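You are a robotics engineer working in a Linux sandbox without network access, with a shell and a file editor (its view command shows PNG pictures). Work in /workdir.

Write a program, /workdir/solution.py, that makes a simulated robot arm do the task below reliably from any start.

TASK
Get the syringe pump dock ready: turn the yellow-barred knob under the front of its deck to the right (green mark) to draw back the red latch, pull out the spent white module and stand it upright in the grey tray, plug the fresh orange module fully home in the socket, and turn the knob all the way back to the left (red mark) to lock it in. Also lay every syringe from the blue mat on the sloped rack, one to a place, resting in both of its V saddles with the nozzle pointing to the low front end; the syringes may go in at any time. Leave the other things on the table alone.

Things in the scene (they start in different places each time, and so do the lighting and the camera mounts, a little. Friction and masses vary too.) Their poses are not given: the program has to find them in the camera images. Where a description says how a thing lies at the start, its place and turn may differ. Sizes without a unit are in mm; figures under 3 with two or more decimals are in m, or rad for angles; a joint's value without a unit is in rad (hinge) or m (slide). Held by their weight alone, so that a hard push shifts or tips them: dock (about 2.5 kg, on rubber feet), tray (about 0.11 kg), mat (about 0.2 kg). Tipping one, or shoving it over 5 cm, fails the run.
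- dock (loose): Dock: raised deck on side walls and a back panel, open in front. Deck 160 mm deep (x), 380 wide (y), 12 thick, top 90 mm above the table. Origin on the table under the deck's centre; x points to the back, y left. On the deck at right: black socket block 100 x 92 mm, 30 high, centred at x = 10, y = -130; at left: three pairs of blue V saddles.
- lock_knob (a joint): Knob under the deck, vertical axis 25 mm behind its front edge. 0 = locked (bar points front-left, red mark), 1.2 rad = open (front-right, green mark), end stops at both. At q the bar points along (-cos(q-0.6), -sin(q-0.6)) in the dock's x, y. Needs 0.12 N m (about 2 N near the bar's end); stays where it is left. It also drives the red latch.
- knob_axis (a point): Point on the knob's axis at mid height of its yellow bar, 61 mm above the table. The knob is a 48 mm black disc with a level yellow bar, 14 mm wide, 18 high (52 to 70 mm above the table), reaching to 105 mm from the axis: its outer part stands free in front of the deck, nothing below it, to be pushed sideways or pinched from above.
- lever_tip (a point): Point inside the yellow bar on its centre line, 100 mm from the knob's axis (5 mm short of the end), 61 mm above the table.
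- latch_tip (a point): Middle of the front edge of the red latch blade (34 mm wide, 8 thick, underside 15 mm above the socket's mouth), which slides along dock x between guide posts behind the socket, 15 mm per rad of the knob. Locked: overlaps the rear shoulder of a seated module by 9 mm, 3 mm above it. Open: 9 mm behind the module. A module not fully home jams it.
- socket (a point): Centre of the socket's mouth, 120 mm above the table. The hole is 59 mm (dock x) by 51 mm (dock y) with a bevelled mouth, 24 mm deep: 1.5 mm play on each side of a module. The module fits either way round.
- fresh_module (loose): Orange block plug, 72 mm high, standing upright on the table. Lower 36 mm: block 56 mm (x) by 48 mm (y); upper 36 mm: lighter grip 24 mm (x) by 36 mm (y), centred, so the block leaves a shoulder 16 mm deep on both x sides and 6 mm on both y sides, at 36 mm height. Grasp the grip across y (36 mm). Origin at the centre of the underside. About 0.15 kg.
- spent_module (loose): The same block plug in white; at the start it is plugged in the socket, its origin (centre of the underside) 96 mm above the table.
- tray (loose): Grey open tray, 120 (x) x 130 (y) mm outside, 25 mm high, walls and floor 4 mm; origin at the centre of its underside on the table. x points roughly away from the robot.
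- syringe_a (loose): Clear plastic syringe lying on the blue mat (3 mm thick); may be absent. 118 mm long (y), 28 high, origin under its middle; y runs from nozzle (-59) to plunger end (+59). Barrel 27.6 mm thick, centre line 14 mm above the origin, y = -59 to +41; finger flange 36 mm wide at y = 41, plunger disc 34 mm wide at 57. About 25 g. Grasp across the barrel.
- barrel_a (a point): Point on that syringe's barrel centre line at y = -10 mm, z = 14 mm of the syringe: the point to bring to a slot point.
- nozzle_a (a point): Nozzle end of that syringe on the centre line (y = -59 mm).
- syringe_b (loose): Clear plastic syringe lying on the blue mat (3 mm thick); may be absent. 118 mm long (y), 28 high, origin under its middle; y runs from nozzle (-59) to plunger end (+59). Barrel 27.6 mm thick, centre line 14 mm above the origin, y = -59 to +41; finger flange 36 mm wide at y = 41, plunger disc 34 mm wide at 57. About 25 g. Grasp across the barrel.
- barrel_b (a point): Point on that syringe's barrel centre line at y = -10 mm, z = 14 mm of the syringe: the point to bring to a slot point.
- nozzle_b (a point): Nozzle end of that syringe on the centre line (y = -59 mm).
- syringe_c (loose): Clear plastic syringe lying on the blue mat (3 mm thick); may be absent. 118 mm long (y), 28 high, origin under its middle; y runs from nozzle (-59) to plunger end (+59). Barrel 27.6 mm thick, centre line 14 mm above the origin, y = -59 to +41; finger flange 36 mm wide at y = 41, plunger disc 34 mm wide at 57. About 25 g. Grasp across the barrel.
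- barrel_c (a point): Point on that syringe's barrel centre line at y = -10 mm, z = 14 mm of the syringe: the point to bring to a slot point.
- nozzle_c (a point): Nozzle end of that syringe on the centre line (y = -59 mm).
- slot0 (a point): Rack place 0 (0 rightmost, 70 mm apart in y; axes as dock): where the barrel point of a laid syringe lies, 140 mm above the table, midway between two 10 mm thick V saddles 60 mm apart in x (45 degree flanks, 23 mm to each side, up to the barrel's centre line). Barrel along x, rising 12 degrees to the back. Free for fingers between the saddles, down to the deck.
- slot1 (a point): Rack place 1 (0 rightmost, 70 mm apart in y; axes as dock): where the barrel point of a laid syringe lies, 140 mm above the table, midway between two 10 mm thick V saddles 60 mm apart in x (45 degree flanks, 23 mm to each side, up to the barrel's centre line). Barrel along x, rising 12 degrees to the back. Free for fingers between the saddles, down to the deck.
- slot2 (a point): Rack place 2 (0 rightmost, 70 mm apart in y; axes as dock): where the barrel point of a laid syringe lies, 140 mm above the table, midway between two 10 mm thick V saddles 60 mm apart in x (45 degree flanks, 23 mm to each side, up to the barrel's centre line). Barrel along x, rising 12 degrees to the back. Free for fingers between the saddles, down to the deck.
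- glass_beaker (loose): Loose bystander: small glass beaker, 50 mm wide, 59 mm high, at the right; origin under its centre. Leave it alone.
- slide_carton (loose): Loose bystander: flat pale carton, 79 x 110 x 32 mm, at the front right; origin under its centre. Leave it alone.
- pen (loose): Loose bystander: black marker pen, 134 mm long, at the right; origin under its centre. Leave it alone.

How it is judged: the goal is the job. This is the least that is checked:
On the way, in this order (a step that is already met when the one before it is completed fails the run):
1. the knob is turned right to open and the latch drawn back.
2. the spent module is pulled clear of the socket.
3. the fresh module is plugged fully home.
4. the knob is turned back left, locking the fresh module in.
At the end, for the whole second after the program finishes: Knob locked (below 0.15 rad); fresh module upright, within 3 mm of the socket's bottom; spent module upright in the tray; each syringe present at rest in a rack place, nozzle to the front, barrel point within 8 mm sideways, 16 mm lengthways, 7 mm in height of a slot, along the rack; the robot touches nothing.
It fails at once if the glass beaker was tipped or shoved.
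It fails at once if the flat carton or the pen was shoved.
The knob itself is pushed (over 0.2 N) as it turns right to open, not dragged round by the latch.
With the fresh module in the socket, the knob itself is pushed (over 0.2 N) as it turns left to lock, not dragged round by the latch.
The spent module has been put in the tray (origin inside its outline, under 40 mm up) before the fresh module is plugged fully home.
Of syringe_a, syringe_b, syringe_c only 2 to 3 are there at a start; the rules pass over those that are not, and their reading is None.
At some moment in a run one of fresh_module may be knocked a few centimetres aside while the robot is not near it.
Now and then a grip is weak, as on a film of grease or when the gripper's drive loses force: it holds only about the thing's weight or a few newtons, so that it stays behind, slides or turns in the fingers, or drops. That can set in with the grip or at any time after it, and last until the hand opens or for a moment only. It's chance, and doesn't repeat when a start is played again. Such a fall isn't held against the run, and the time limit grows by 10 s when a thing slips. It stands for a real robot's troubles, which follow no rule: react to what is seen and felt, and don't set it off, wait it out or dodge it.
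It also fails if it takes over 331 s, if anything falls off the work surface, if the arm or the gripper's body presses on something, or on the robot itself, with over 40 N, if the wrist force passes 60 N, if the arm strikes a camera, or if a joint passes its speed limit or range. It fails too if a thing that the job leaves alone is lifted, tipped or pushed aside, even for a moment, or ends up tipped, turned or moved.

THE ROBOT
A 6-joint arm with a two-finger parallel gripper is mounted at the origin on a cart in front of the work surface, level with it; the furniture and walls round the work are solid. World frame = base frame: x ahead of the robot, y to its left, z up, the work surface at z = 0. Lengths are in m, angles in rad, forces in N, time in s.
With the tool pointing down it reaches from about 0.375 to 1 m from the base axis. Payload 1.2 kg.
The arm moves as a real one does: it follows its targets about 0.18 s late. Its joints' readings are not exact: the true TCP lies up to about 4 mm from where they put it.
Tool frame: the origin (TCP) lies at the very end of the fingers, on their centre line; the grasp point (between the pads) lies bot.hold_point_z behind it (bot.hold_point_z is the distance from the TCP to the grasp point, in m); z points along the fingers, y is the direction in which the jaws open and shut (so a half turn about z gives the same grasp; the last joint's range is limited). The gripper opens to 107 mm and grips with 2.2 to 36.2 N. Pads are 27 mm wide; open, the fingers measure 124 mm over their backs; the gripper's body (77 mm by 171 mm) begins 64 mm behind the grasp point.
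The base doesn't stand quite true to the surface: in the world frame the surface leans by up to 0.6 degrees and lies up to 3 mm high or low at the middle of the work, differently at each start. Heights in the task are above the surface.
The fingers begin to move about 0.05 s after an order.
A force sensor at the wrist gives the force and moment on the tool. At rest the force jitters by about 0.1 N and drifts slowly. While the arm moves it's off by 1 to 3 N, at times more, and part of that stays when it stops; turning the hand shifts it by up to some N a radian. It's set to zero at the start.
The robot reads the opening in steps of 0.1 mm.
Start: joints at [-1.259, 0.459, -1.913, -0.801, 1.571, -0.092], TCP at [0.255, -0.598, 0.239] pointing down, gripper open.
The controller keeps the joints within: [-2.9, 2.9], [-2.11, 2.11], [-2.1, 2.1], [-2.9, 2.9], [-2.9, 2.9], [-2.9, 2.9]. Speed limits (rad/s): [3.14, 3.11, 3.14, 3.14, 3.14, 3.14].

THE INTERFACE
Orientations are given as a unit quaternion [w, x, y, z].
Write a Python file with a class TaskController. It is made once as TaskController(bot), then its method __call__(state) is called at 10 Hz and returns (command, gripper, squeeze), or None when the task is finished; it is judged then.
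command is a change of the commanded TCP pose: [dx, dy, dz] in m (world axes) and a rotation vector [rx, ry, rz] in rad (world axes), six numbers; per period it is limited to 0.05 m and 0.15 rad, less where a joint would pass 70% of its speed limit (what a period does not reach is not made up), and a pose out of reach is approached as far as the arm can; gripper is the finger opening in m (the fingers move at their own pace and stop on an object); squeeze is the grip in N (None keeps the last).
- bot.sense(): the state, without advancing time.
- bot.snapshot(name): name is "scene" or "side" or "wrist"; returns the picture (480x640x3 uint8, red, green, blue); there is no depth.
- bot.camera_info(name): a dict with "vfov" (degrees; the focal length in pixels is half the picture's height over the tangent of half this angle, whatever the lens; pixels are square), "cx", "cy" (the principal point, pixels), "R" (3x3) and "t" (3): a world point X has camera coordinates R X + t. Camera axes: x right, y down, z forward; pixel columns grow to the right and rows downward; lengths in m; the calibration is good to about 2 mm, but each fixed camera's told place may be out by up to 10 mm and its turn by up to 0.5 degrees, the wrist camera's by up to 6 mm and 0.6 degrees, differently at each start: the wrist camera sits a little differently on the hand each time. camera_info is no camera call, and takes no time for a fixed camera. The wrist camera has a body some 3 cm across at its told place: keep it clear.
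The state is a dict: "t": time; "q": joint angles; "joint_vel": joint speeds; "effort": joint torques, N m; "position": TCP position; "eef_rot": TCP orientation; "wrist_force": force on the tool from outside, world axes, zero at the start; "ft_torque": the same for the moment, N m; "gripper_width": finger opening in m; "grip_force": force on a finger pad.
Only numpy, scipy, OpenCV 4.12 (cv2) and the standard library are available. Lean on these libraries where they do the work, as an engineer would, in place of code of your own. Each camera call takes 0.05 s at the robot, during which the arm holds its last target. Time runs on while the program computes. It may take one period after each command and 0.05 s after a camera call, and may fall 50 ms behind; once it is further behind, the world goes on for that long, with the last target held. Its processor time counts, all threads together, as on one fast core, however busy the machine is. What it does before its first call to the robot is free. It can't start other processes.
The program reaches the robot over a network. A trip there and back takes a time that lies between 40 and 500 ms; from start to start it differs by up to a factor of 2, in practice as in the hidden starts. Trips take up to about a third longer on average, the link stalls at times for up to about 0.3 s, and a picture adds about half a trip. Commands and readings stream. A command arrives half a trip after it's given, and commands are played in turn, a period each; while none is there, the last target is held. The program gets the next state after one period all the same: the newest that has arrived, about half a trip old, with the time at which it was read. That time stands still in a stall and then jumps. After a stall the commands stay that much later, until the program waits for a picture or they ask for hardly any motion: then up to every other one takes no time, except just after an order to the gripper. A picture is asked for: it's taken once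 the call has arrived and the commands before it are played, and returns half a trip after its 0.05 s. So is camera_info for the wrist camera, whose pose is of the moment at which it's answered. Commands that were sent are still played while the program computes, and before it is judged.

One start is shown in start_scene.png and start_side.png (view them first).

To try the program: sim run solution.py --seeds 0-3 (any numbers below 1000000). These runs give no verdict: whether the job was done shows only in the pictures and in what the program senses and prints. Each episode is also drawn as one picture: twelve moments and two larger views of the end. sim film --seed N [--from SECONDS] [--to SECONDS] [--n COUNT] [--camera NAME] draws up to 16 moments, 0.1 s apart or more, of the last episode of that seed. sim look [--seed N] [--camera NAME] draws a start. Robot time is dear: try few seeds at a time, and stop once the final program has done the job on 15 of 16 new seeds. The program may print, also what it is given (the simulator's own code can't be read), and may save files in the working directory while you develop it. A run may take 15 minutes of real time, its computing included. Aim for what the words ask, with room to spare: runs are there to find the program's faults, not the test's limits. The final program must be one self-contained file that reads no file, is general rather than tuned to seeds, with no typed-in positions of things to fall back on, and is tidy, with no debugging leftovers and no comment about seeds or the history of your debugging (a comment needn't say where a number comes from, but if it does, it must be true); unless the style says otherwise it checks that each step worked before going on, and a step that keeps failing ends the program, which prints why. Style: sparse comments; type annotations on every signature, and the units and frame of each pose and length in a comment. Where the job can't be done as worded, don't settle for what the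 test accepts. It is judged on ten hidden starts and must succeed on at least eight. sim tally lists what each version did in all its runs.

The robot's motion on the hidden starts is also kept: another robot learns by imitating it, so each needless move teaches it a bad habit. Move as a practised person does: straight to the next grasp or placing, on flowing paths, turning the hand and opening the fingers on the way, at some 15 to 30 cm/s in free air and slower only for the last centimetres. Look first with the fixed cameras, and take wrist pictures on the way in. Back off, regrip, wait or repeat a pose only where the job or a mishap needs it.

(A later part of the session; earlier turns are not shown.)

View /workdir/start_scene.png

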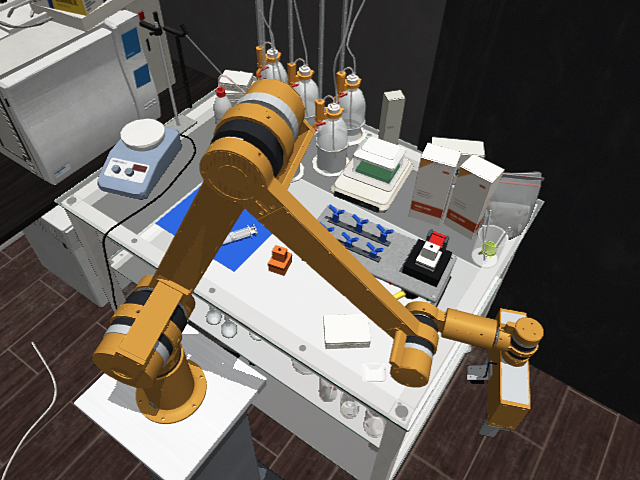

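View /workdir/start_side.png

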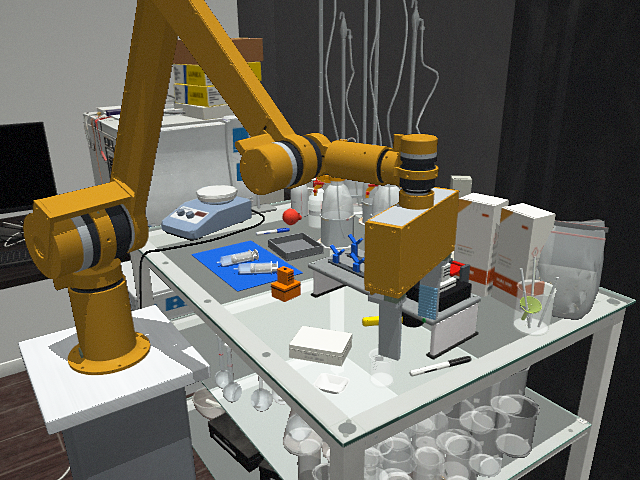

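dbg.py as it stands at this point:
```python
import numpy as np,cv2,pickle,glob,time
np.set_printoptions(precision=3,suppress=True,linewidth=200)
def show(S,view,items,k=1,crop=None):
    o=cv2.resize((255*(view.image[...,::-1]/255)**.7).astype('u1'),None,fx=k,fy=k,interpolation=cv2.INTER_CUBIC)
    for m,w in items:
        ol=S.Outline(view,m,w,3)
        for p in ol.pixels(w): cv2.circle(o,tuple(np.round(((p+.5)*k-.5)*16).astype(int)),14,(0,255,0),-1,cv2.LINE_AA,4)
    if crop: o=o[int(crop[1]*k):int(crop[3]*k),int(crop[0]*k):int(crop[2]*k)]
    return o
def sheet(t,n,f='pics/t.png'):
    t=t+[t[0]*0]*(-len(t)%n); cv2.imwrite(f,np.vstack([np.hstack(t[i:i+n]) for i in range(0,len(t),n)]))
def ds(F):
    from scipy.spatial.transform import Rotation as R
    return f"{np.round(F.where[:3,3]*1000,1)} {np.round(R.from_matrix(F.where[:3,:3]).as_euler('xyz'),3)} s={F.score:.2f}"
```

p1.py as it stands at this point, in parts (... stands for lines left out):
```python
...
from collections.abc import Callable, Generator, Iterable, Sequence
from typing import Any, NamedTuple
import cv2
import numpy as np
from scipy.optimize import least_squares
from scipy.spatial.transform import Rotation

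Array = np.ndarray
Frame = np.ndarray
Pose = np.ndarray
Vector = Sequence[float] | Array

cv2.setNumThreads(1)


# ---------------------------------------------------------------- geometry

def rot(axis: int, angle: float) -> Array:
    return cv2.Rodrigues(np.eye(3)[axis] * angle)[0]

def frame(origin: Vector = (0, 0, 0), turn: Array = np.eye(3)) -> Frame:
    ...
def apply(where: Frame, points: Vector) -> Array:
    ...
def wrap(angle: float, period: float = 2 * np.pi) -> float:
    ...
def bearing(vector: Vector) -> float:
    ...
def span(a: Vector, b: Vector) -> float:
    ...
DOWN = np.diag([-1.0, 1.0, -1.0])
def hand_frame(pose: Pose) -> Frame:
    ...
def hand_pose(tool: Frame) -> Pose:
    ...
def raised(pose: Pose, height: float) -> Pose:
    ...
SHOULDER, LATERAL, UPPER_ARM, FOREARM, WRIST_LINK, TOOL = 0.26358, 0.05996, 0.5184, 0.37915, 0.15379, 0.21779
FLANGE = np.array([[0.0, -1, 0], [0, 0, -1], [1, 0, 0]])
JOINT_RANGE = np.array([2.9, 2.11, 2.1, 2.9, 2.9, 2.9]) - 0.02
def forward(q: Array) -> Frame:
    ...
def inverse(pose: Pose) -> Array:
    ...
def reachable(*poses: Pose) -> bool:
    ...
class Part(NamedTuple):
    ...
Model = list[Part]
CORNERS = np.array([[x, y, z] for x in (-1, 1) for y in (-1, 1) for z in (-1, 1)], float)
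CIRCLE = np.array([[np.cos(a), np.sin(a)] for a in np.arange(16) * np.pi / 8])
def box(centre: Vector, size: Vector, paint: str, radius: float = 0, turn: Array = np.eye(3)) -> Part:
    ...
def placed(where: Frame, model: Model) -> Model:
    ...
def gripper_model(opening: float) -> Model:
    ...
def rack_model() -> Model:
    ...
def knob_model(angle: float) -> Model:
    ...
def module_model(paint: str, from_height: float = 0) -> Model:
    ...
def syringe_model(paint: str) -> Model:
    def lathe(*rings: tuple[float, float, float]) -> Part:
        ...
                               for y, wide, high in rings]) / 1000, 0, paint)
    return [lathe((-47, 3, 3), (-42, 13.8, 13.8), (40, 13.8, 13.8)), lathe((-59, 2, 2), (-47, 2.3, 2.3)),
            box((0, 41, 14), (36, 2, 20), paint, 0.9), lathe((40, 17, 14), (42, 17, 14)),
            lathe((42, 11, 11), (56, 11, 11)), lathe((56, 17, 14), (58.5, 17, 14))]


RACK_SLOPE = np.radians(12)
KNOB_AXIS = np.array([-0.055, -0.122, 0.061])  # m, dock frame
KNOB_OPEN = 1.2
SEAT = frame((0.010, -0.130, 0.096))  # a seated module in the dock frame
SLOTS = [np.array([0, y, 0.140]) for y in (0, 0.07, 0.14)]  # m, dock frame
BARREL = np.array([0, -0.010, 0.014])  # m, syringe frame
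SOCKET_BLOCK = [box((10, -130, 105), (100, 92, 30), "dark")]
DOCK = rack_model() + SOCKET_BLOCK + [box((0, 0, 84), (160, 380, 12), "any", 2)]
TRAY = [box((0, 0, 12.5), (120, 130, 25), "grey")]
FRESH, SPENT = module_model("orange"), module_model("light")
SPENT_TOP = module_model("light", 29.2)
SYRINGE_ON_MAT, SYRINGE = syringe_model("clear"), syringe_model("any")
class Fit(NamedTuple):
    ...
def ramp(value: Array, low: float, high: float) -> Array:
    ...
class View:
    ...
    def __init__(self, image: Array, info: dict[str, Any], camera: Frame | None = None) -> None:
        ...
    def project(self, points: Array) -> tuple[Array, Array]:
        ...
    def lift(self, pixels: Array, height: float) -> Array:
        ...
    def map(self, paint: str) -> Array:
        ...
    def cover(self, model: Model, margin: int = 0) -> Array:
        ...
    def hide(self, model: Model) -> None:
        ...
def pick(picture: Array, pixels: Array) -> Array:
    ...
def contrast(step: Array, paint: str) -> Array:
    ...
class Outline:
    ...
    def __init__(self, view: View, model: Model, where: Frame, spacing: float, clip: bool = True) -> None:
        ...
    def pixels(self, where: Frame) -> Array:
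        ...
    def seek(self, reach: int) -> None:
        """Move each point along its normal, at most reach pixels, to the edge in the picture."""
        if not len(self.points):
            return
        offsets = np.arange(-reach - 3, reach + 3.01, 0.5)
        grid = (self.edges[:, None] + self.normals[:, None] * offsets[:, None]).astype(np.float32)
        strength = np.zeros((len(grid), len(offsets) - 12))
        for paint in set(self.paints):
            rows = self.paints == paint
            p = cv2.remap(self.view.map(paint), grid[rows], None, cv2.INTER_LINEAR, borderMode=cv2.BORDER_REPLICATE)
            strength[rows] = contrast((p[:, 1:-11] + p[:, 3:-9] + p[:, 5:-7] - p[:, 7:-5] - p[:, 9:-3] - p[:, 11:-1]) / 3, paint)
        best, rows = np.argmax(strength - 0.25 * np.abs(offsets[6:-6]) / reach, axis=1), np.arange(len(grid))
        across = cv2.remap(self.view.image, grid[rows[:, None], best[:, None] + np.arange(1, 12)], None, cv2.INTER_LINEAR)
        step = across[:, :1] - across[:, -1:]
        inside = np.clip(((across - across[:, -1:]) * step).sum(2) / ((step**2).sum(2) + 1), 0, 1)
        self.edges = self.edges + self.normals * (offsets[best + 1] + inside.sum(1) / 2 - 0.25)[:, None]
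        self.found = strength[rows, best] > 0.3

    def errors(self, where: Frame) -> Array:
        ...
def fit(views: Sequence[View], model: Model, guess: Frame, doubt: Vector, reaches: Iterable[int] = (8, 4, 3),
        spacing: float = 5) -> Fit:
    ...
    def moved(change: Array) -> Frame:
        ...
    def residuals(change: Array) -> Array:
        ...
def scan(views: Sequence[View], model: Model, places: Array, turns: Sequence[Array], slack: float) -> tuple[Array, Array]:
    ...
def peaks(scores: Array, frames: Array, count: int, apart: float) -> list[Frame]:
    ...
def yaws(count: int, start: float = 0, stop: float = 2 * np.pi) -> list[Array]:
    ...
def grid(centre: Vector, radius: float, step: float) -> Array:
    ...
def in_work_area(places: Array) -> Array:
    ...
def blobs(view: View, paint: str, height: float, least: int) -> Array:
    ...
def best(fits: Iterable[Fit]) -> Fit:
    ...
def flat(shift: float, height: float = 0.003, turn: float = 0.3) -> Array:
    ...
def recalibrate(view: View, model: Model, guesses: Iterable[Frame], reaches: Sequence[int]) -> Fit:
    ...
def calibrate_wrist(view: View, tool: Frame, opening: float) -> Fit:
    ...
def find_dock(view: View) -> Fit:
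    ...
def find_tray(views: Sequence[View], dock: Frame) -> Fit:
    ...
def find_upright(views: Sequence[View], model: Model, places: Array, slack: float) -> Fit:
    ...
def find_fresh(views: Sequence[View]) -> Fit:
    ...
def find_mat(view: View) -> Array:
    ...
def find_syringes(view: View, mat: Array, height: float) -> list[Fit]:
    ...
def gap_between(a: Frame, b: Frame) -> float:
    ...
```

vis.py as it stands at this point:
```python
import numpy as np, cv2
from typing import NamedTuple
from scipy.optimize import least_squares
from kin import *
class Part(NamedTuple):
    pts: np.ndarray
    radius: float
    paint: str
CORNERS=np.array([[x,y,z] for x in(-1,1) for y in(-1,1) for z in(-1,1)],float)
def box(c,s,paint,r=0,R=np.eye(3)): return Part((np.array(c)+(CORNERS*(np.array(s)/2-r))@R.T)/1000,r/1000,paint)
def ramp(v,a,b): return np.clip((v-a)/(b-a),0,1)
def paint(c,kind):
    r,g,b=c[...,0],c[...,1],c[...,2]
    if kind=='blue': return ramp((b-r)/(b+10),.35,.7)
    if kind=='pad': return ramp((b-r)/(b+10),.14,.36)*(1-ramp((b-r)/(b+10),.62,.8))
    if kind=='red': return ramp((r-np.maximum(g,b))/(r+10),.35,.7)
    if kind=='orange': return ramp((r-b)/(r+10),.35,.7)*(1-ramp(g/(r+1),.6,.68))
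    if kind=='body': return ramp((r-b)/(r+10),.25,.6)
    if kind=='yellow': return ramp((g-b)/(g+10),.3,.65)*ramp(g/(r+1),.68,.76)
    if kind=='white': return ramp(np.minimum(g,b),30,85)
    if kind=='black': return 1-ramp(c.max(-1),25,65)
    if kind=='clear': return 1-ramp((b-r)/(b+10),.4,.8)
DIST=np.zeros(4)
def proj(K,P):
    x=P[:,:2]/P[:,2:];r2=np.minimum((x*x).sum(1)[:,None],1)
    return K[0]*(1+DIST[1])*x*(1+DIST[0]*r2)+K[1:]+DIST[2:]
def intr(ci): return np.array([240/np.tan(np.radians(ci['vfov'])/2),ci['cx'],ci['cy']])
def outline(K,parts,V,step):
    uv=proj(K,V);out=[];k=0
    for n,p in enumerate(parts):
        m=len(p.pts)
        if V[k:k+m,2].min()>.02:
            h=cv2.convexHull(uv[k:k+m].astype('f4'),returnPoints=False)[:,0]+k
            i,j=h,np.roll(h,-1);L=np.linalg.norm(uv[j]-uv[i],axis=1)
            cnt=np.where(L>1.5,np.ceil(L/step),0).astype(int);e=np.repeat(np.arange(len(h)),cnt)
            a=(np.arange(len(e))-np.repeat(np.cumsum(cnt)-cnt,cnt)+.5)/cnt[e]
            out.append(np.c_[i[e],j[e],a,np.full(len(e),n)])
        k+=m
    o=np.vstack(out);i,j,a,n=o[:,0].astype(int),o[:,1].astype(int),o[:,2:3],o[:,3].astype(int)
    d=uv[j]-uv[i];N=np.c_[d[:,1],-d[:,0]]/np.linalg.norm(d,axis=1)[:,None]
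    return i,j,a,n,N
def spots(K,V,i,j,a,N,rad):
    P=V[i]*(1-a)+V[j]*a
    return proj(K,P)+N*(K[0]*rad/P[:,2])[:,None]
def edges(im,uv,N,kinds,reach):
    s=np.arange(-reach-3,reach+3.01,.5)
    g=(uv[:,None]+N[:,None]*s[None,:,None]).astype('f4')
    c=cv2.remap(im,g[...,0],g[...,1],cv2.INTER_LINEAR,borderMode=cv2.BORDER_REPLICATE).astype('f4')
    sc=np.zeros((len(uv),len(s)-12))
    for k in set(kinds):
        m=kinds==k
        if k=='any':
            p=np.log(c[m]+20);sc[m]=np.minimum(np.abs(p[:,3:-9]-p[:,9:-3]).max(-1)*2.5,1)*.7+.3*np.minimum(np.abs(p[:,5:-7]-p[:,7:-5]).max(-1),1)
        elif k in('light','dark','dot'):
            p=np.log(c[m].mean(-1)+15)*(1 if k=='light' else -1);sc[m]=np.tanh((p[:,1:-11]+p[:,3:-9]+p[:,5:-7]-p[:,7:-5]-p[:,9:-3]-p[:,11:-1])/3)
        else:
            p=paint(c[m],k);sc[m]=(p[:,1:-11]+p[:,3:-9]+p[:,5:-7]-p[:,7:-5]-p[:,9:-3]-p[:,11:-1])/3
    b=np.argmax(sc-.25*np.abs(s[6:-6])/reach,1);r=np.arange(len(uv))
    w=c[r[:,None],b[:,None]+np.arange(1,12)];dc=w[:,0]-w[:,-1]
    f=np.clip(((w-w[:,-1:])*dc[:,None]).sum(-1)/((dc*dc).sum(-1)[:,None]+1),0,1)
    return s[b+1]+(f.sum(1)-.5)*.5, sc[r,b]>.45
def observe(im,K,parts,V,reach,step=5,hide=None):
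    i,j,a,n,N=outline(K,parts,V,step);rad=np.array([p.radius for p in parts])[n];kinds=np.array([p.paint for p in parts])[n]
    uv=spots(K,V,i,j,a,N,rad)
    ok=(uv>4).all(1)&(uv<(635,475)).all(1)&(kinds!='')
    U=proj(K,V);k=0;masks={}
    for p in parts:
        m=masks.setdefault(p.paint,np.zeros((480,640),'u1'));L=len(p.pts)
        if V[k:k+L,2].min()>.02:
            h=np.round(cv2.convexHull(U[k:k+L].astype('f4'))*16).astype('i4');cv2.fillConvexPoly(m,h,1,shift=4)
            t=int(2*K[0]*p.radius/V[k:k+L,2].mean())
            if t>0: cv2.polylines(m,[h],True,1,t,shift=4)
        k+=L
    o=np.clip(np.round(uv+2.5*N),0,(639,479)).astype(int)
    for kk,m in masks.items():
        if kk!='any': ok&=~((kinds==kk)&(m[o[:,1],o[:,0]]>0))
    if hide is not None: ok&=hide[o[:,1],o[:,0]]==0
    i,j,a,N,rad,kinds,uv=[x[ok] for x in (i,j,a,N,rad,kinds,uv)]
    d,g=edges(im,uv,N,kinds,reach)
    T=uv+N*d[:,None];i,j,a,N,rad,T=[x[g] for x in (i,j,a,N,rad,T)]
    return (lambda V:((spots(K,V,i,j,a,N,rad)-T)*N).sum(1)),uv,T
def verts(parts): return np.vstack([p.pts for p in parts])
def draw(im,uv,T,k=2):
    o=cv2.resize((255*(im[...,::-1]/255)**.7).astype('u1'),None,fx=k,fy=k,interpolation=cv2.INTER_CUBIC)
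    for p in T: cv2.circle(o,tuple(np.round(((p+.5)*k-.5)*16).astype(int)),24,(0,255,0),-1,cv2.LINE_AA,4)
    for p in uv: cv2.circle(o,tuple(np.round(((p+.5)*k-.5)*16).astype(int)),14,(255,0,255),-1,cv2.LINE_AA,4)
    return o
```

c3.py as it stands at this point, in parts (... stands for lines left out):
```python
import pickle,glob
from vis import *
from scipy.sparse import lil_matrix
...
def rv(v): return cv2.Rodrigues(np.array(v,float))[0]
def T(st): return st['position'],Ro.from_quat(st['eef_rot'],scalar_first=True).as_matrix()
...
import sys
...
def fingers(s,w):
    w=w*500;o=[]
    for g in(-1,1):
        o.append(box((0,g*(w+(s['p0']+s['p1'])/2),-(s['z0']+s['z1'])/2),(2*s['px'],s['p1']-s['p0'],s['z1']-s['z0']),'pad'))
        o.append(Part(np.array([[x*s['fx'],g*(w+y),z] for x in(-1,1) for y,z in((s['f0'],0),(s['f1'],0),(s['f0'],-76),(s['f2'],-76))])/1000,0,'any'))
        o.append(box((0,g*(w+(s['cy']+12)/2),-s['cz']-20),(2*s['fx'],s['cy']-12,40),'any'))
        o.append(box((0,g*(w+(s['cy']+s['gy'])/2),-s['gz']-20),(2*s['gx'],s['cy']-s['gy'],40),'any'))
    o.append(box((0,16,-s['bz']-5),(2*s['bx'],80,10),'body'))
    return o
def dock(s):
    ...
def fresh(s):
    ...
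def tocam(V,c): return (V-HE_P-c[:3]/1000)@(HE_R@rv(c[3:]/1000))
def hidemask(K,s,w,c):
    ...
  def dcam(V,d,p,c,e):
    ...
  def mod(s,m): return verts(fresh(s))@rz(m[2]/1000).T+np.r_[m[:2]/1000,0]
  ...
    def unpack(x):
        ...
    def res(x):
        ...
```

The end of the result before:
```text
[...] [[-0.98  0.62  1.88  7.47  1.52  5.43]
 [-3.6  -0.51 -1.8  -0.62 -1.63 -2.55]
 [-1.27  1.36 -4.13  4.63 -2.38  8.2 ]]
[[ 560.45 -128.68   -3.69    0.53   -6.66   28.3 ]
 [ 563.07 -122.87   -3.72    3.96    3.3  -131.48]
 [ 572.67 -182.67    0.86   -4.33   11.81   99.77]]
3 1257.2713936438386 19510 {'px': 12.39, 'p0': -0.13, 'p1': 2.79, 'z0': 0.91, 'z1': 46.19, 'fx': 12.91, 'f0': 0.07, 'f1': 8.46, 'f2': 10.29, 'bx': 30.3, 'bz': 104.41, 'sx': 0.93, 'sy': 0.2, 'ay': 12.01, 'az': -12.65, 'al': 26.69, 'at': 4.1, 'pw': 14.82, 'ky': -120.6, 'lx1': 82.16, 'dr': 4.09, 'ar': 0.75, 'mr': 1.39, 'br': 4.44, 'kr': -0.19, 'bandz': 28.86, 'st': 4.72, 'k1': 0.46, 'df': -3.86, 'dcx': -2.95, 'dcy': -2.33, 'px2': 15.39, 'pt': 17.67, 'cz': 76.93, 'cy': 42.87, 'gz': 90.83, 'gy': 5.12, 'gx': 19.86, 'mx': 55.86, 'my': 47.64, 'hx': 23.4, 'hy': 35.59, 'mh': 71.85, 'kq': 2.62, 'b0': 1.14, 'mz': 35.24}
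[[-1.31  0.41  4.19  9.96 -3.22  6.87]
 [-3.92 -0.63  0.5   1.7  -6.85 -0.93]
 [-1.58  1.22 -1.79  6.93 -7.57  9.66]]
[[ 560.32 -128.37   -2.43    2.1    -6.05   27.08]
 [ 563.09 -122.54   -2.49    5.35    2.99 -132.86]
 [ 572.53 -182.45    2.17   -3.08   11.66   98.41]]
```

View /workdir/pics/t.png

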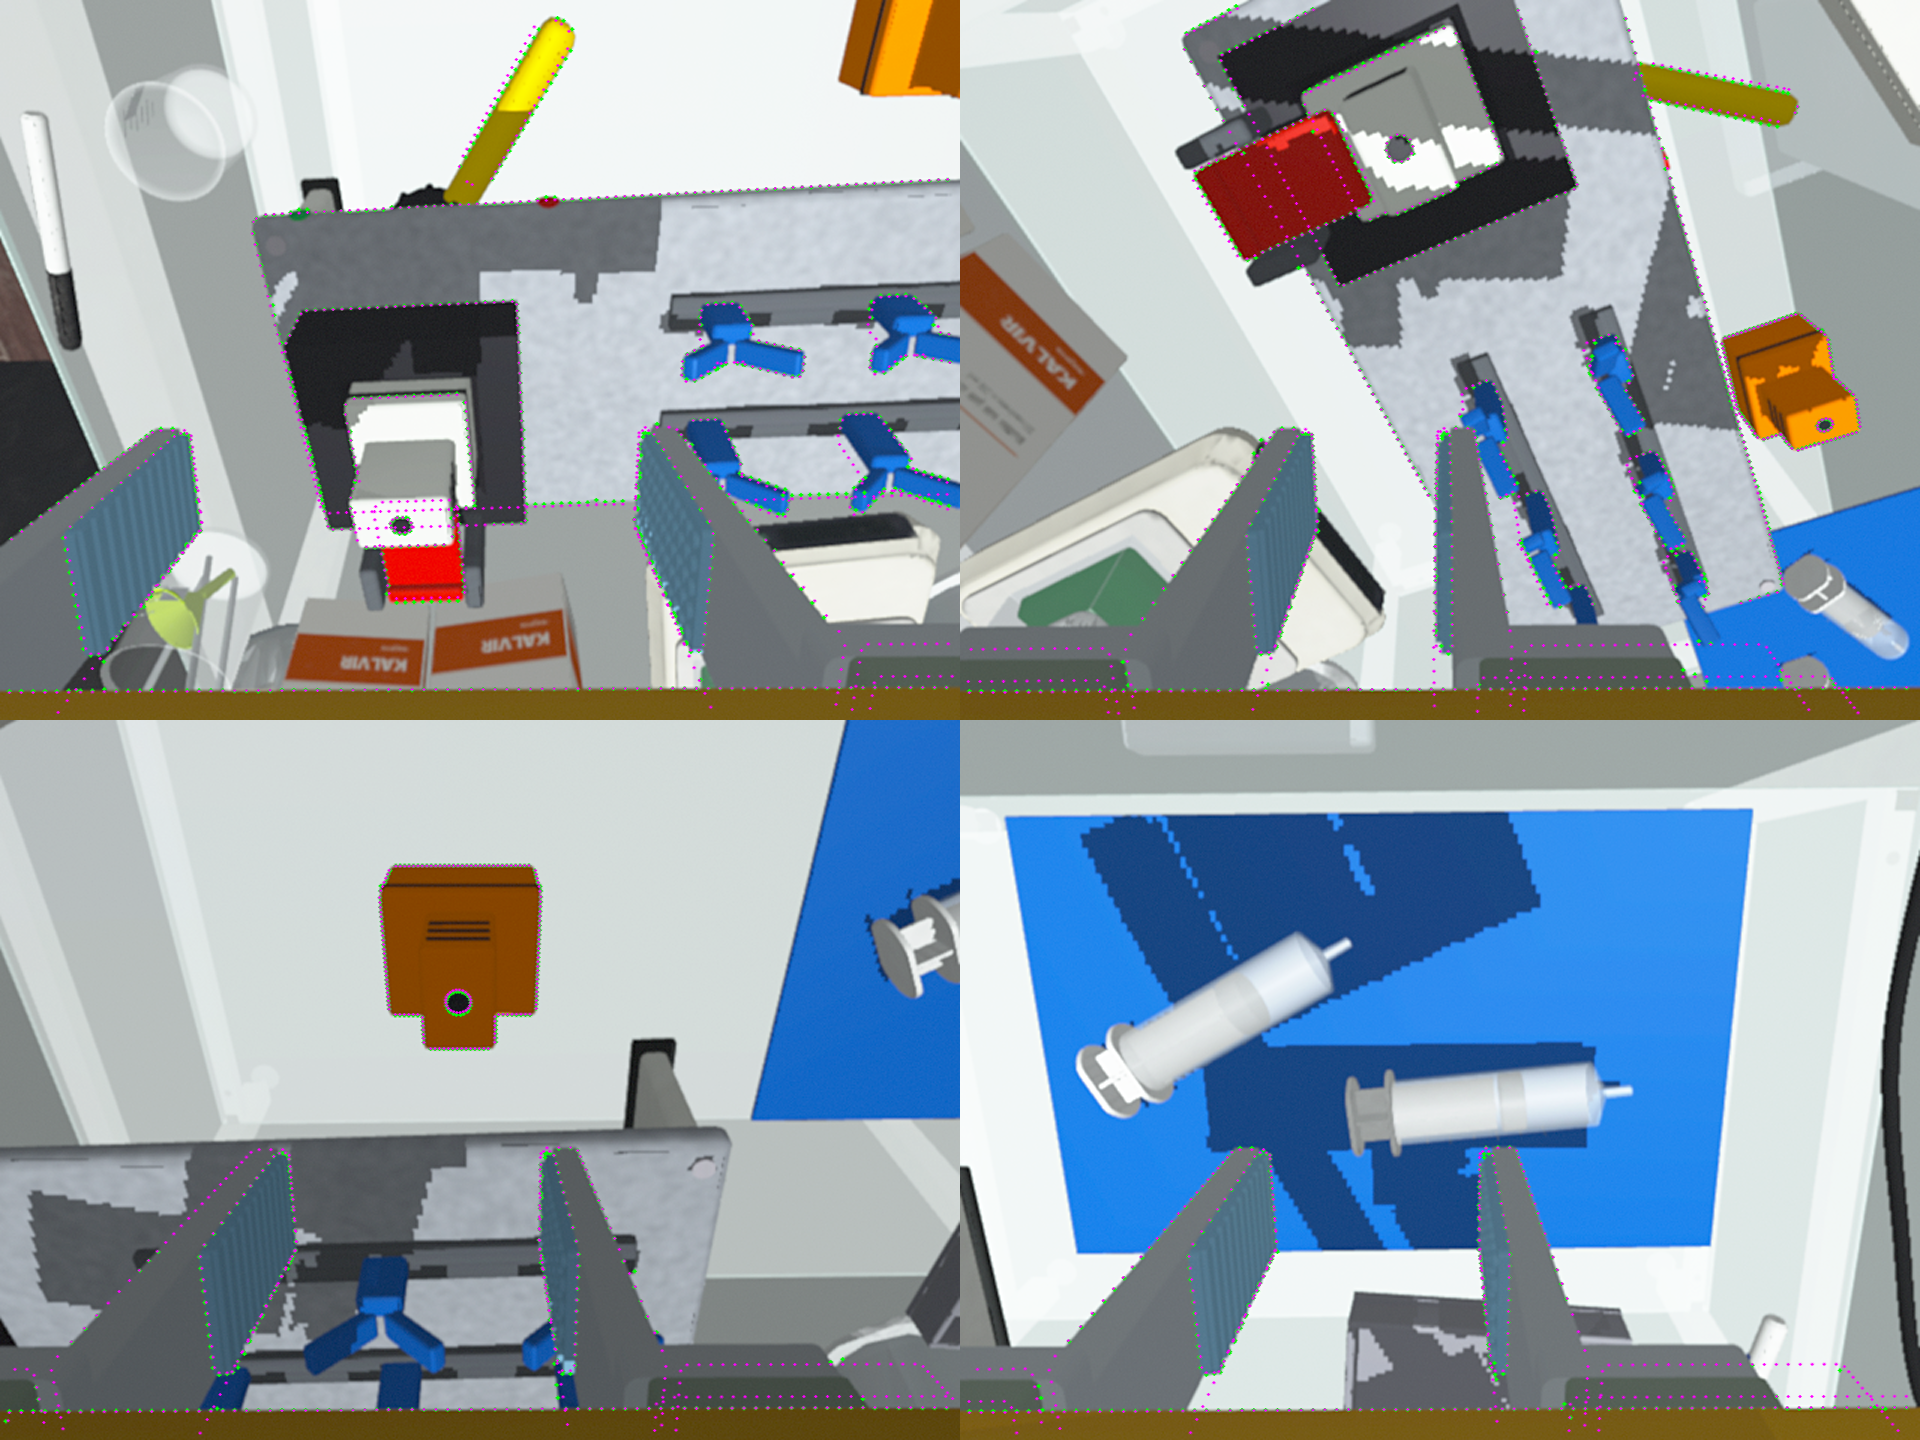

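```bash
cd /workdir; cat > t2.py <<'E'
import sys,p1 as S
from dbg import *
def tool(st): return S.frame(st['position'],S.Rotation.from_quat(st['eef_rot'],scalar_first=True).as_matrix())
L=pickle.load(open('d/r_7519.pk','rb'))
v=L['views'][1];HE=np.linalg.inv(tool(v['st']))@v['cam']
def go(vs):
  for im,info,st in vs:
    V=S.View(im,info,tool(st)@HE);c=S.calibrate_wrist(V,tool(st),st['gripper_width']);print(round(st['gripper_width'],3),ds(c))
  print()
go([(v['im'],v['info'],v['st']) for v in L['views'] if v['info']['vfov']>50])
for f in sorted(glob.glob('d/s2_*')): go([(p['im'],p['ci'],p['st']) for p in pickle.load(open(f,'rb'))[1] if p['n']=='wrist'][:7])
T=[]
for i in(1,2,4,8):
    v=L['views'][i];V=S.View(v['im'],v['info'],L['views'][i]['cam'] if i>1 else tool(v['st'])@np.linalg.inv(tool(L['views'][2]['st']))@L['views'][2]['cam']);T.append(show(S,V,[(S.gripper_model(v['st']['gripper_width']),tool(v['st']))],2.5,(0,280,640,480)))
sheet(T,1)
E
python3 t2.py
```

View /workdir/pics/t.png

```text
0.107 [-1.5 -3.8  1.5] [0.001 0.005 0.007] s=0.79
0.03 [-1.  -3.9  1.2] [0.001 0.002 0.011] s=0.75
0.056 [-1.5 -3.8  1.5] [0.001 0.004 0.009] s=0.83
0.036 [-1.6 -3.8  1.2] [0.002 0.005 0.006] s=0.75
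0.056 [-1.6 -3.4  1.4] [0.005 0.005 0.008] s=0.87
0.036 [-1.3 -3.8  1.3] [0.002 0.003 0.007] s=0.70
0.03 [-0.9 -3.8  1.3] [0.001 0.001 0.011] s=0.84
0.044 [-2.  -3.6  1.3] [0.003 0.007 0.005] s=0.86
0.027 [-1.9 -1.6  0.6] [0.017 0.007 0.006] s=0.80
0.044 [-1.7 -3.5  1.3] [0.004 0.006 0.007] s=0.85
0.027 [-1.9 -3.4  1.2] [0.005 0.007 0.006] s=0.81
0.044 [-1.7 -3.4  1.3] [0.005 0.006 0.007] s=0.84

0.107 [0.4 1.2 2.7] [0.014 0.002 0.004] s=0.78
0.107 [0.6 1.2 2.8] [0.013 0.001 0.004] s=0.78
0.06 [0.6 1.2 2.7] [0.014 0.    0.004] s=0.86
0.06 [0.3 1.2 2.6] [0.014 0.002 0.003] s=0.86
0.03 [-0.1  0.9  2.1] [0.013 0.005 0.001] s=0.84
0.107 [0.4 1.2 2.7] [0.014 0.002 0.003] s=0.79
0.045 [-0.1  0.9  2.2] [0.013 0.005 0.001] s=0.85

0.107 [-0.1  4.3 -0.4] [-0.    -0.005 -0.002] s=0.78
0.107 [-0.3  4.3 -0.5] [-0.    -0.003 -0.003] s=0.69
0.06 [-0.6  4.2 -0.6] [-0.    -0.002 -0.004] s=0.81
0.06 [-0.5  4.3 -0.6] [-0.    -0.002 -0.003] s=0.83
0.03 [-0.5  4.2 -0.9] [ 0.001 -0.002 -0.004] s=0.83
0.107 [-0.3  4.2 -0.6] [-0.    -0.003 -0.003] s=0.80
0.045 [-0.7  4.1 -0.8] [-0.    -0.001 -0.004] s=0.83

0.107 [ 1.4  2.6 -3.5] [ 0.005 -0.003  0.008] s=0.80
0.107 [ 1.6  2.6 -3.4] [ 0.004 -0.004  0.008] s=0.73
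0.06 [ 1.   2.5 -3.6] [ 0.004 -0.001  0.006] s=0.81
0.06 [ 1.   2.5 -3.6] [ 0.004 -0.     0.007] s=0.83
0.03 [ 1.1  2.4 -3.8] [ 0.004 -0.001  0.006] s=0.82
0.107 [ 1.5  2.6 -3.5] [ 0.004 -0.003  0.008] s=0.83
0.045 [ 0.9  2.4 -3.9] [0.004 0.    0.006] s=0.85
```

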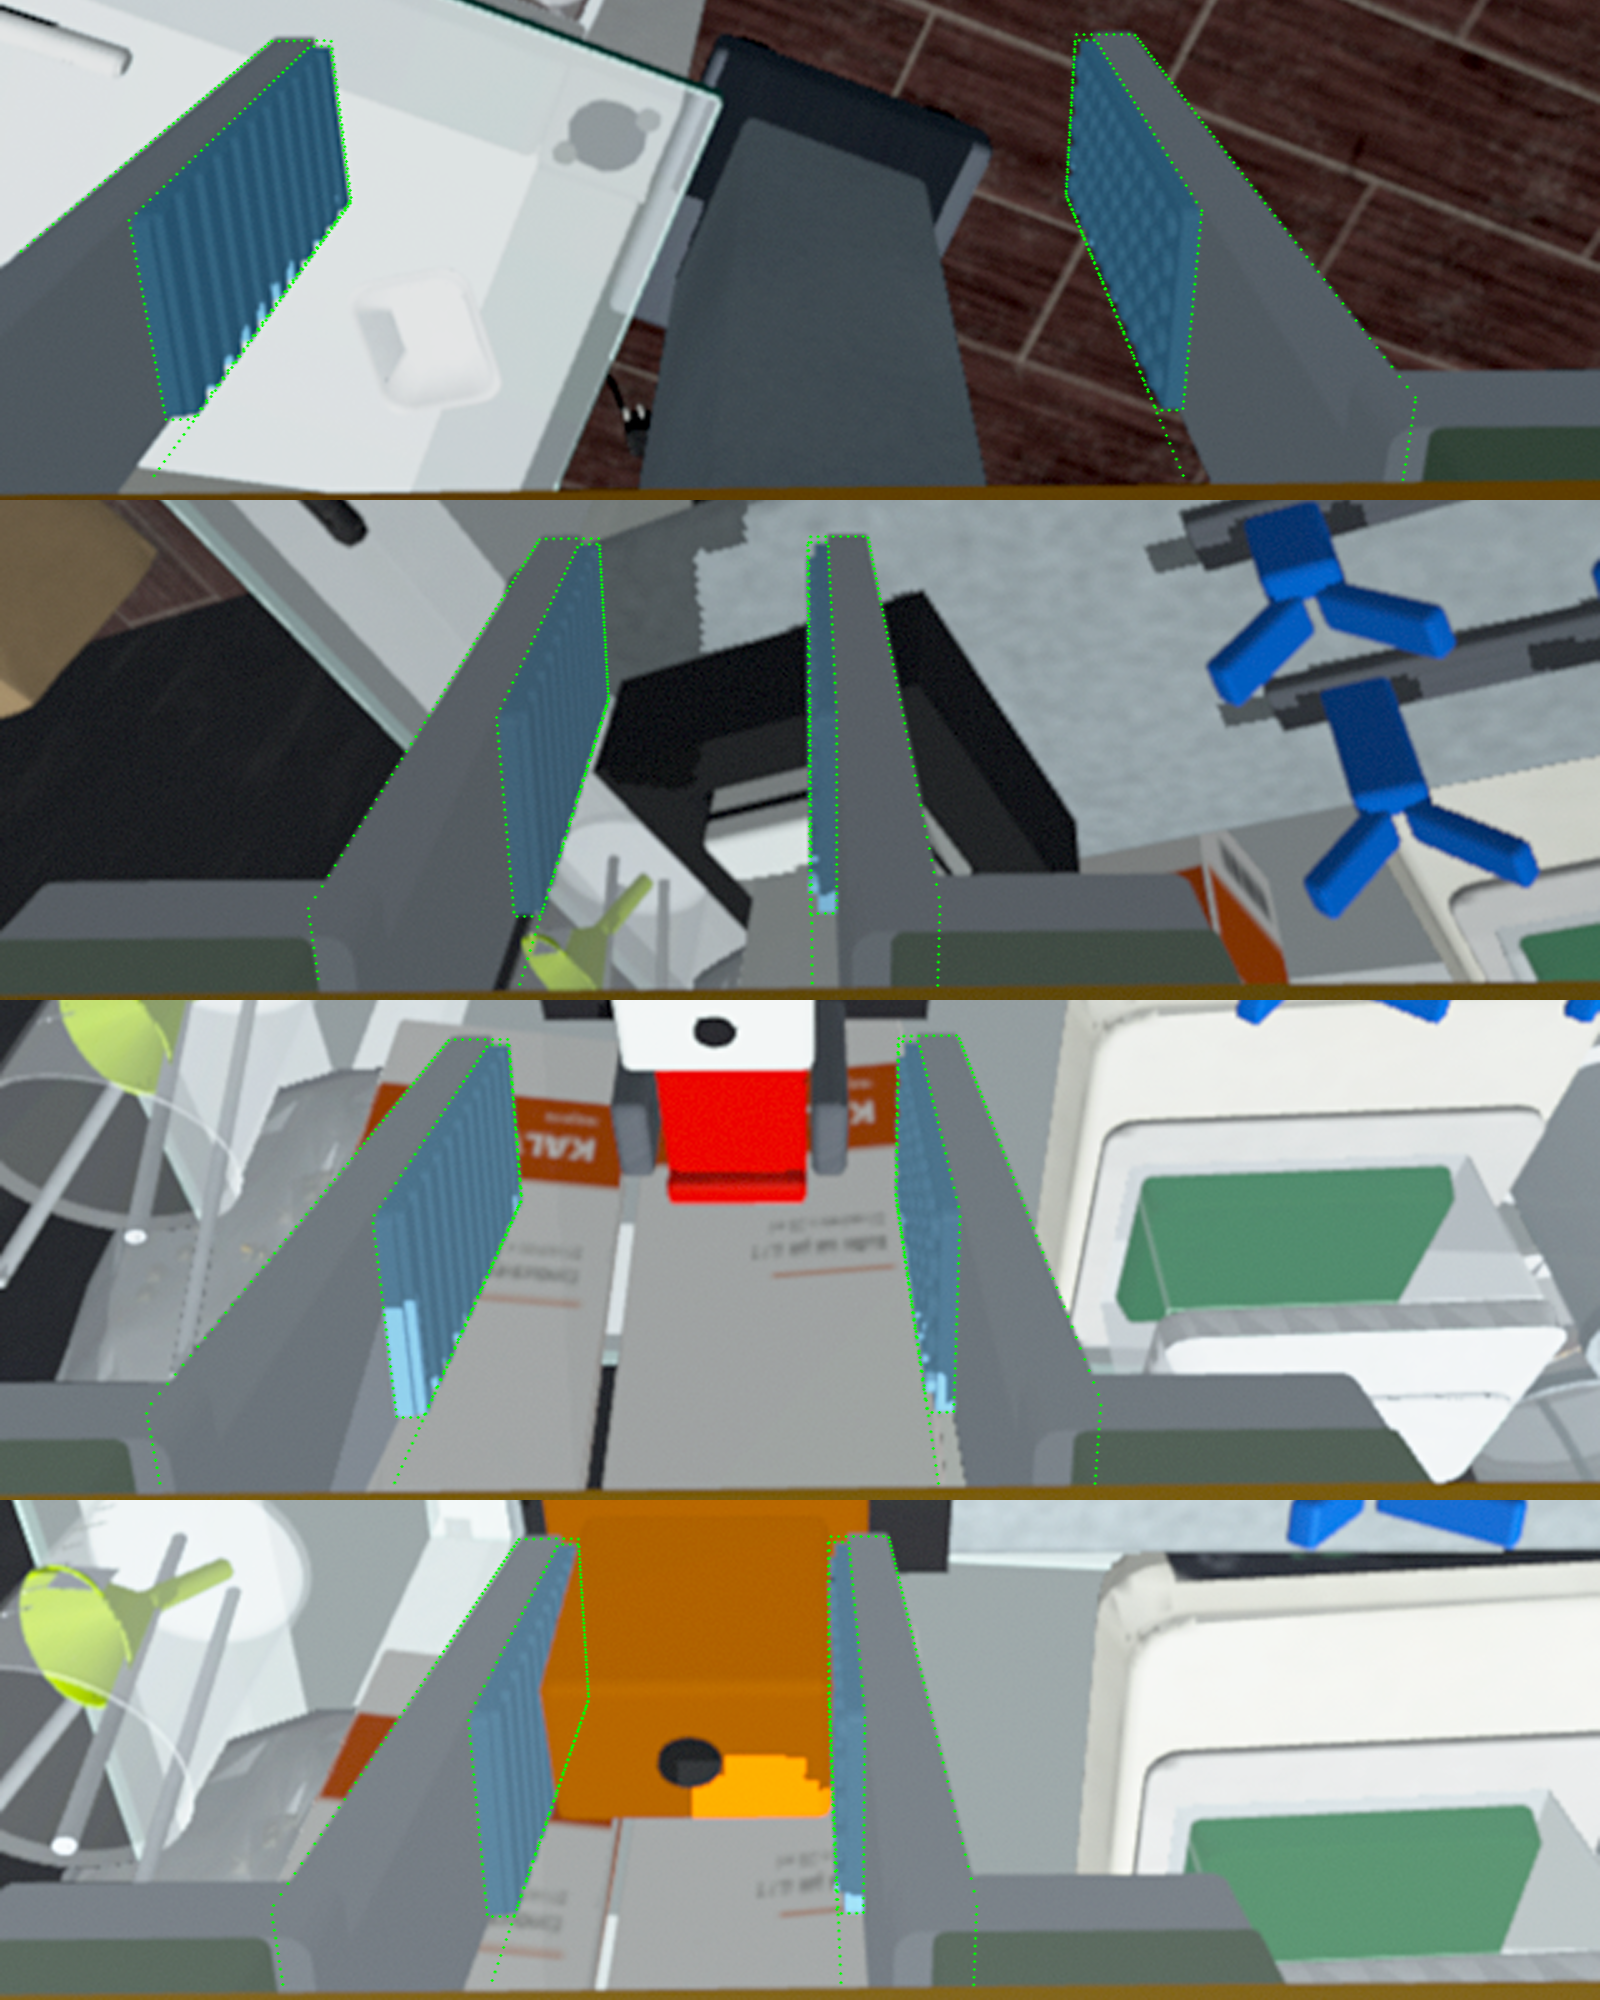

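```bash
cd /workdir; python3 - <<'E'
s=open('p1.py').read()
s=s.replace("        step = across[:, :1]","        across = 255 * (across / 255)**GAMMA\n        step = across[:, :1]").replace("cv2.setNumThreads(1)","cv2.setNumThreads(1)\nGAMMA = 1.0")
s=s.replace("-0.122, 0.061","-0.120, 0.061")
open('p1.py','w').write(s)
s=open('vis.py').read()
s=s.replace("np.arange(1,12)];dc","np.arange(1,12)];w=255*(w/255)**GAMMA;dc").replace("DIST=np","import os\nGAMMA=float(os.environ.get('G',1))\nDIST=np")
open('vis.py','w').write(s)
s=open('c3.py').read()
s=s.replace("        o.append(box((0,g*(w+(s['cy']+12)/2),-s['cz']-20),(2*s['fx'],s['cy']-12,40),'any'))\n","").replace("        o.append(box((0,g*(w+(s['cy']+s['gy'])/2),-s['gz']-20),(2*s['gx'],s['cy']-s['gy'],40),'any'))\n","")
open('c3.py','w').write(s)
E
cat > t3.py <<'E'
import sys,p1 as S
from dbg import *
L=pickle.load(open('d/r_7519.pk','rb'))
for g in(1,1.5,2.2):
    S.GAMMA=g;print(g)
    for n,j,w,m,c in L['notes']:
        if j in(2,4,7,8,10):
            v=L['views'][j];V=S.View(v['im'],v['info'],c);m=[S.Part(*p) for p in m];V.hidden[405:]=1
            t=S.frame(v['st']['position'],S.Rotation.from_quat(v['st']['eef_rot'],scalar_first=True).as_matrix());V.hide(S.placed(t,S.gripper_model(v['st']['gripper_width'])))
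            F=S.fit([V],m,w,[.01,.01,.01,.01,.01,.05],(4,3,3,3),3);o=S.Outline(V,m,F.where,3);o.seek(3);print(j,n,ds(F),np.median(abs(o.errors(F.where))).round(3))
E
python3 t3.py;export OMP_NUM_THREADS=1 OPENBLAS_NUM_THREADS=1; for g in 1 1.6 2.2; do G=$g python3 c3.py 0 >o$g & done; G=2.2 python3 c3.py 1 > o2.2f; wait; for g in 1 1.6 2.2 2.2f; do tail -18 o$g | head -7; done
```

```text
1
2 dock1 [ 606.9 -115.2    2.4] [0.01  0.031 0.08 ] s=0.70 0.533
4 dock [ 610.7 -116.9   -0.1] [0.007 0.016 0.075] s=0.68 0.403
4 spent [ 629.7 -246.6   96.5] [0.001 0.025 0.071] s=0.99 0.213
7 fresh [439.2  32.8   0.3] [0.005 0.002 1.731] s=0.98 0.107
8 held [ 630.7 -247.1  147.3] [-0.004  0.002  0.069] s=0.95 0.096
8 dock [ 610.1 -117.6   -0. ] [0.007 0.014 0.076] s=0.72 0.367
10 syr [407.5 185.6   6.3] [ 0.014  0.005 -2.468] s=0.88 0.633
10 syr [445.8 324.1   4.4] [ 0.021  0.004 -0.739] s=0.82 0.467
1.5
2 dock1 [ 606.6 -114.8    2.5] [0.013 0.031 0.083] s=0.65 0.501
4 dock [ 610.7 -117.    -0.1] [0.006 0.015 0.074] s=0.67 0.313
4 spent [ 630.2 -246.6   95.9] [0.    0.026 0.071] s=0.99 0.235
7 fresh [439.2  33.3   1.3] [0.005 0.004 1.731] s=0.98 0.118
8 held [ 630.9 -247.2  146.9] [-0.005  0.002  0.068] s=0.92 0.088
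8 dock [ 610.1 -117.7   -0.2] [0.005 0.014 0.076] s=0.71 0.401
10 syr [407.5 185.5   6.2] [ 0.014  0.004 -2.465] s=0.85 0.792
10 syr [445.9 324.    4.6] [ 0.019  0.003 -0.737] s=0.81 0.511
2.2
2 dock1 [ 606.5 -114.6    2.6] [0.015 0.031 0.085] s=0.64 0.64
4 dock [ 610.7 -117.    -0.1] [0.006 0.015 0.074] s=0.65 0.386
4 spent [ 630.8 -246.7   95.2] [0.    0.026 0.071] s=0.97 0.274
7 fresh [439.2  33.7   2.2] [0.005 0.005 1.732] s=0.97 0.108
8 held [ 631.3 -247.2  146.5] [-0.004  0.001  0.069] s=0.90 0.081
8 dock [ 610.1 -117.7   -0.4] [0.004 0.015 0.075] s=0.67 0.362
10 syr [407.4 185.4   6.4] [ 0.012  0.003 -2.461] s=0.73 0.837
10 syr [445.9 323.9   5.7] [ 0.011  0.003 -0.736] s=0.80 0.479
3 1275.1886680716666 18342 {'px': 12.41, 'p0': -0.1, 'p1': 2.86, 'z0': 0.78, 'z1': 46.57, 'fx': 12.91, 'f0': 0.1, 'f1': 8.52, 'f2': 10.45, 'bx': 31.7, 'bz': 107.46, 'sx': 0.91, 'sy': 0.23, 'ay': 12.03, 'az': -12.34, 'al': 26.95, 'at': 3.55, 'pw': 14.8, 'ky': -120.63, 'lx1': 82.32, 'dr': 4.09, 'ar': 0.67, 'mr': 1.31, 'br': 4.43, 'kr': -0.13, 'bandz': 28.89, 'st': 4.84, 'k1': -0.0, 'df': 0.0, 'dcx': 0.0, 'dcy': 0.0, 'px2': 15.28, 'pt': 17.38, 'cz': 76.0, 'cy': 44.0, 'gz': 85.0, 'gy': 10.0, 'gx': 13.0, 'mx': 55.94, 'my': 47.75, 'hx': 23.53, 'hy': 35.82, 'mh': 72.04, 'kq': 2.54, 'b0': 0.92, 'mz': 35.32}
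[[-1.1   0.62  1.88  7.98  1.55  5.61]
 [-3.7  -0.49 -1.7   0.21 -1.75 -2.43]
 [-1.25  1.4  -4.11  4.11 -2.45  9.09]]
[[ 560.42 -128.69   -3.72    0.41   -6.34   28.15]
 [ 562.98 -122.88   -3.9     3.81    3.68 -131.64]
 [ 572.72 -182.61    0.92   -4.09   11.72   99.07]]
3 1300.1950940504921 18371 {'px': 12.41, 'p0': -0.12, 'p1': 2.84, 'z0': 0.75, 'z1': 46.53, 'fx': 12.9, 'f0': 0.06, 'f1': 8.56, 'f2': 10.47, 'bx': 31.66, 'bz': 107.37, 'sx': 0.94, 'sy': 0.23, 'ay': 11.91, 'az': -12.36, 'al': 27.21, 'at': 3.83, 'pw': 14.75, 'ky': -120.61, 'lx1': 82.49, 'dr': 4.22, 'ar': 0.65, 'mr': 1.68, 'br': 4.39, 'kr': -0.48, 'bandz': 28.63, 'st': 4.78, 'k1': -0.0, 'df': 0.0, 'dcx': -0.0, 'dcy': -0.0, 'px2': 15.47, 'pt': 17.5, 'cz': 76.0, 'cy': 44.0, 'gz': 85.0, 'gy': 10.0, 'gx': 13.0, 'mx': 56.08, 'my': 47.77, 'hx': 23.85, 'hy': 36.11, 'mh': 72.4, 'kq': 2.66, 'b0': 0.33, 'mz': 36.26}
[[-1.09  0.6   1.9   7.71  1.64  5.54]
 [-3.71 -0.51 -1.68  0.12 -1.62 -2.57]
 [-1.25  1.37 -4.09  4.1  -2.29  8.95]]
[[ 560.45 -128.67   -3.69    0.48   -6.43   28.45]
 [ 563.   -122.85   -3.92    4.11    3.67 -131.34]
 [ 572.73 -182.6     0.89   -4.11   11.69   99.36]]
3 1336.5332956985008 18350 {'px': 12.4, 'p0': -0.15, 'p1': 2.81, 'z0': 0.72, 'z1': 46.53, 'fx': 12.89, 'f0': 0.03, 'f1': 8.59, 'f2': 10.48, 'bx': 31.68, 'bz': 107.38, 'sx': 0.96, 'sy': 0.23, 'ay': 11.69, 'az': -12.54, 'al': 27.73, 'at': 4.14, 'pw': 14.69, 'ky': -120.6, 'lx1': 82.57, 'dr': 4.33, 'ar': 0.69, 'mr': 1.97, 'br': 4.41, 'kr': -0.74, 'bandz': 28.49, 'st': 4.78, 'k1': 0.0, 'df': -0.0, 'dcx': -0.0, 'dcy': -0.0, 'px2': 15.61, 'pt': 17.57, 'cz': 76.0, 'cy': 44.0, 'gz': 85.0, 'gy': 10.0, 'gx': 13.0, 'mx': 56.14, 'my': 47.74, 'hx': 23.95, 'hy': 36.22, 'mh': 72.58, 'kq': 2.82, 'b0': -0.12, 'mz': 36.66}
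[[-1.1   0.58  1.93  7.62  1.68  5.49]
 [-3.71 -0.53 -1.67 -0.01 -1.49 -2.65]
 [-1.25  1.35 -4.08  4.04 -2.16  8.9 ]]
[[ 560.46 -128.65   -3.63    0.58   -6.42   28.62]
 [ 563.02 -122.83   -3.87    4.26    3.64 -131.06]
 [ 572.73 -182.58    0.92   -4.16   11.83   99.45]]
3 1271.7238307605558 18327 {'px': 12.37, 'p0': -0.19, 'p1': 2.75, 'z0': 0.98, 'z1': 46.33, 'fx': 12.91, 'f0': 0.02, 'f1': 8.53, 'f2': 10.3, 'bx': 31.05, 'bz': 105.76, 'sx': 0.97, 'sy': 0.21, 'ay': 11.64, 'az': -12.87, 'al': 27.6, 'at': 4.56, 'pw': 14.69, 'ky': -120.68, 'lx1': 82.48, 'dr': 4.33, 'ar': 0.73, 'mr': 2.1, 'br': 4.36, 'kr': -0.81, 'bandz': 28.41, 'st': 4.68, 'k1': 0.55, 'df': -3.11, 'dcx': -2.95, 'dcy': -1.45, 'px2': 15.67, 'pt': 17.79, 'cz': 76.0, 'cy': 44.0, 'gz': 85.0, 'gy': 10.0, 'gx': 13.0, 'mx': 56.11, 'my': 47.7, 'hx': 23.9, 'hy': 36.09, 'mh': 72.28, 'kq': 2.35, 'b0': 0.01, 'mz': 36.44}
[[-1.4   0.37  3.6   8.85 -3.09  6.89]
 [-4.03 -0.64  0.02  1.28 -6.79 -1.05]
 [-1.57  1.22 -2.36  5.34 -7.39 10.12]]
[[ 560.35 -128.35   -2.56    2.01   -5.8    27.48]
 [ 563.01 -122.53   -2.85    5.49    3.68 -132.5 ]
 [ 572.59 -182.4     2.01   -3.22   11.82   98.1 ]]
```

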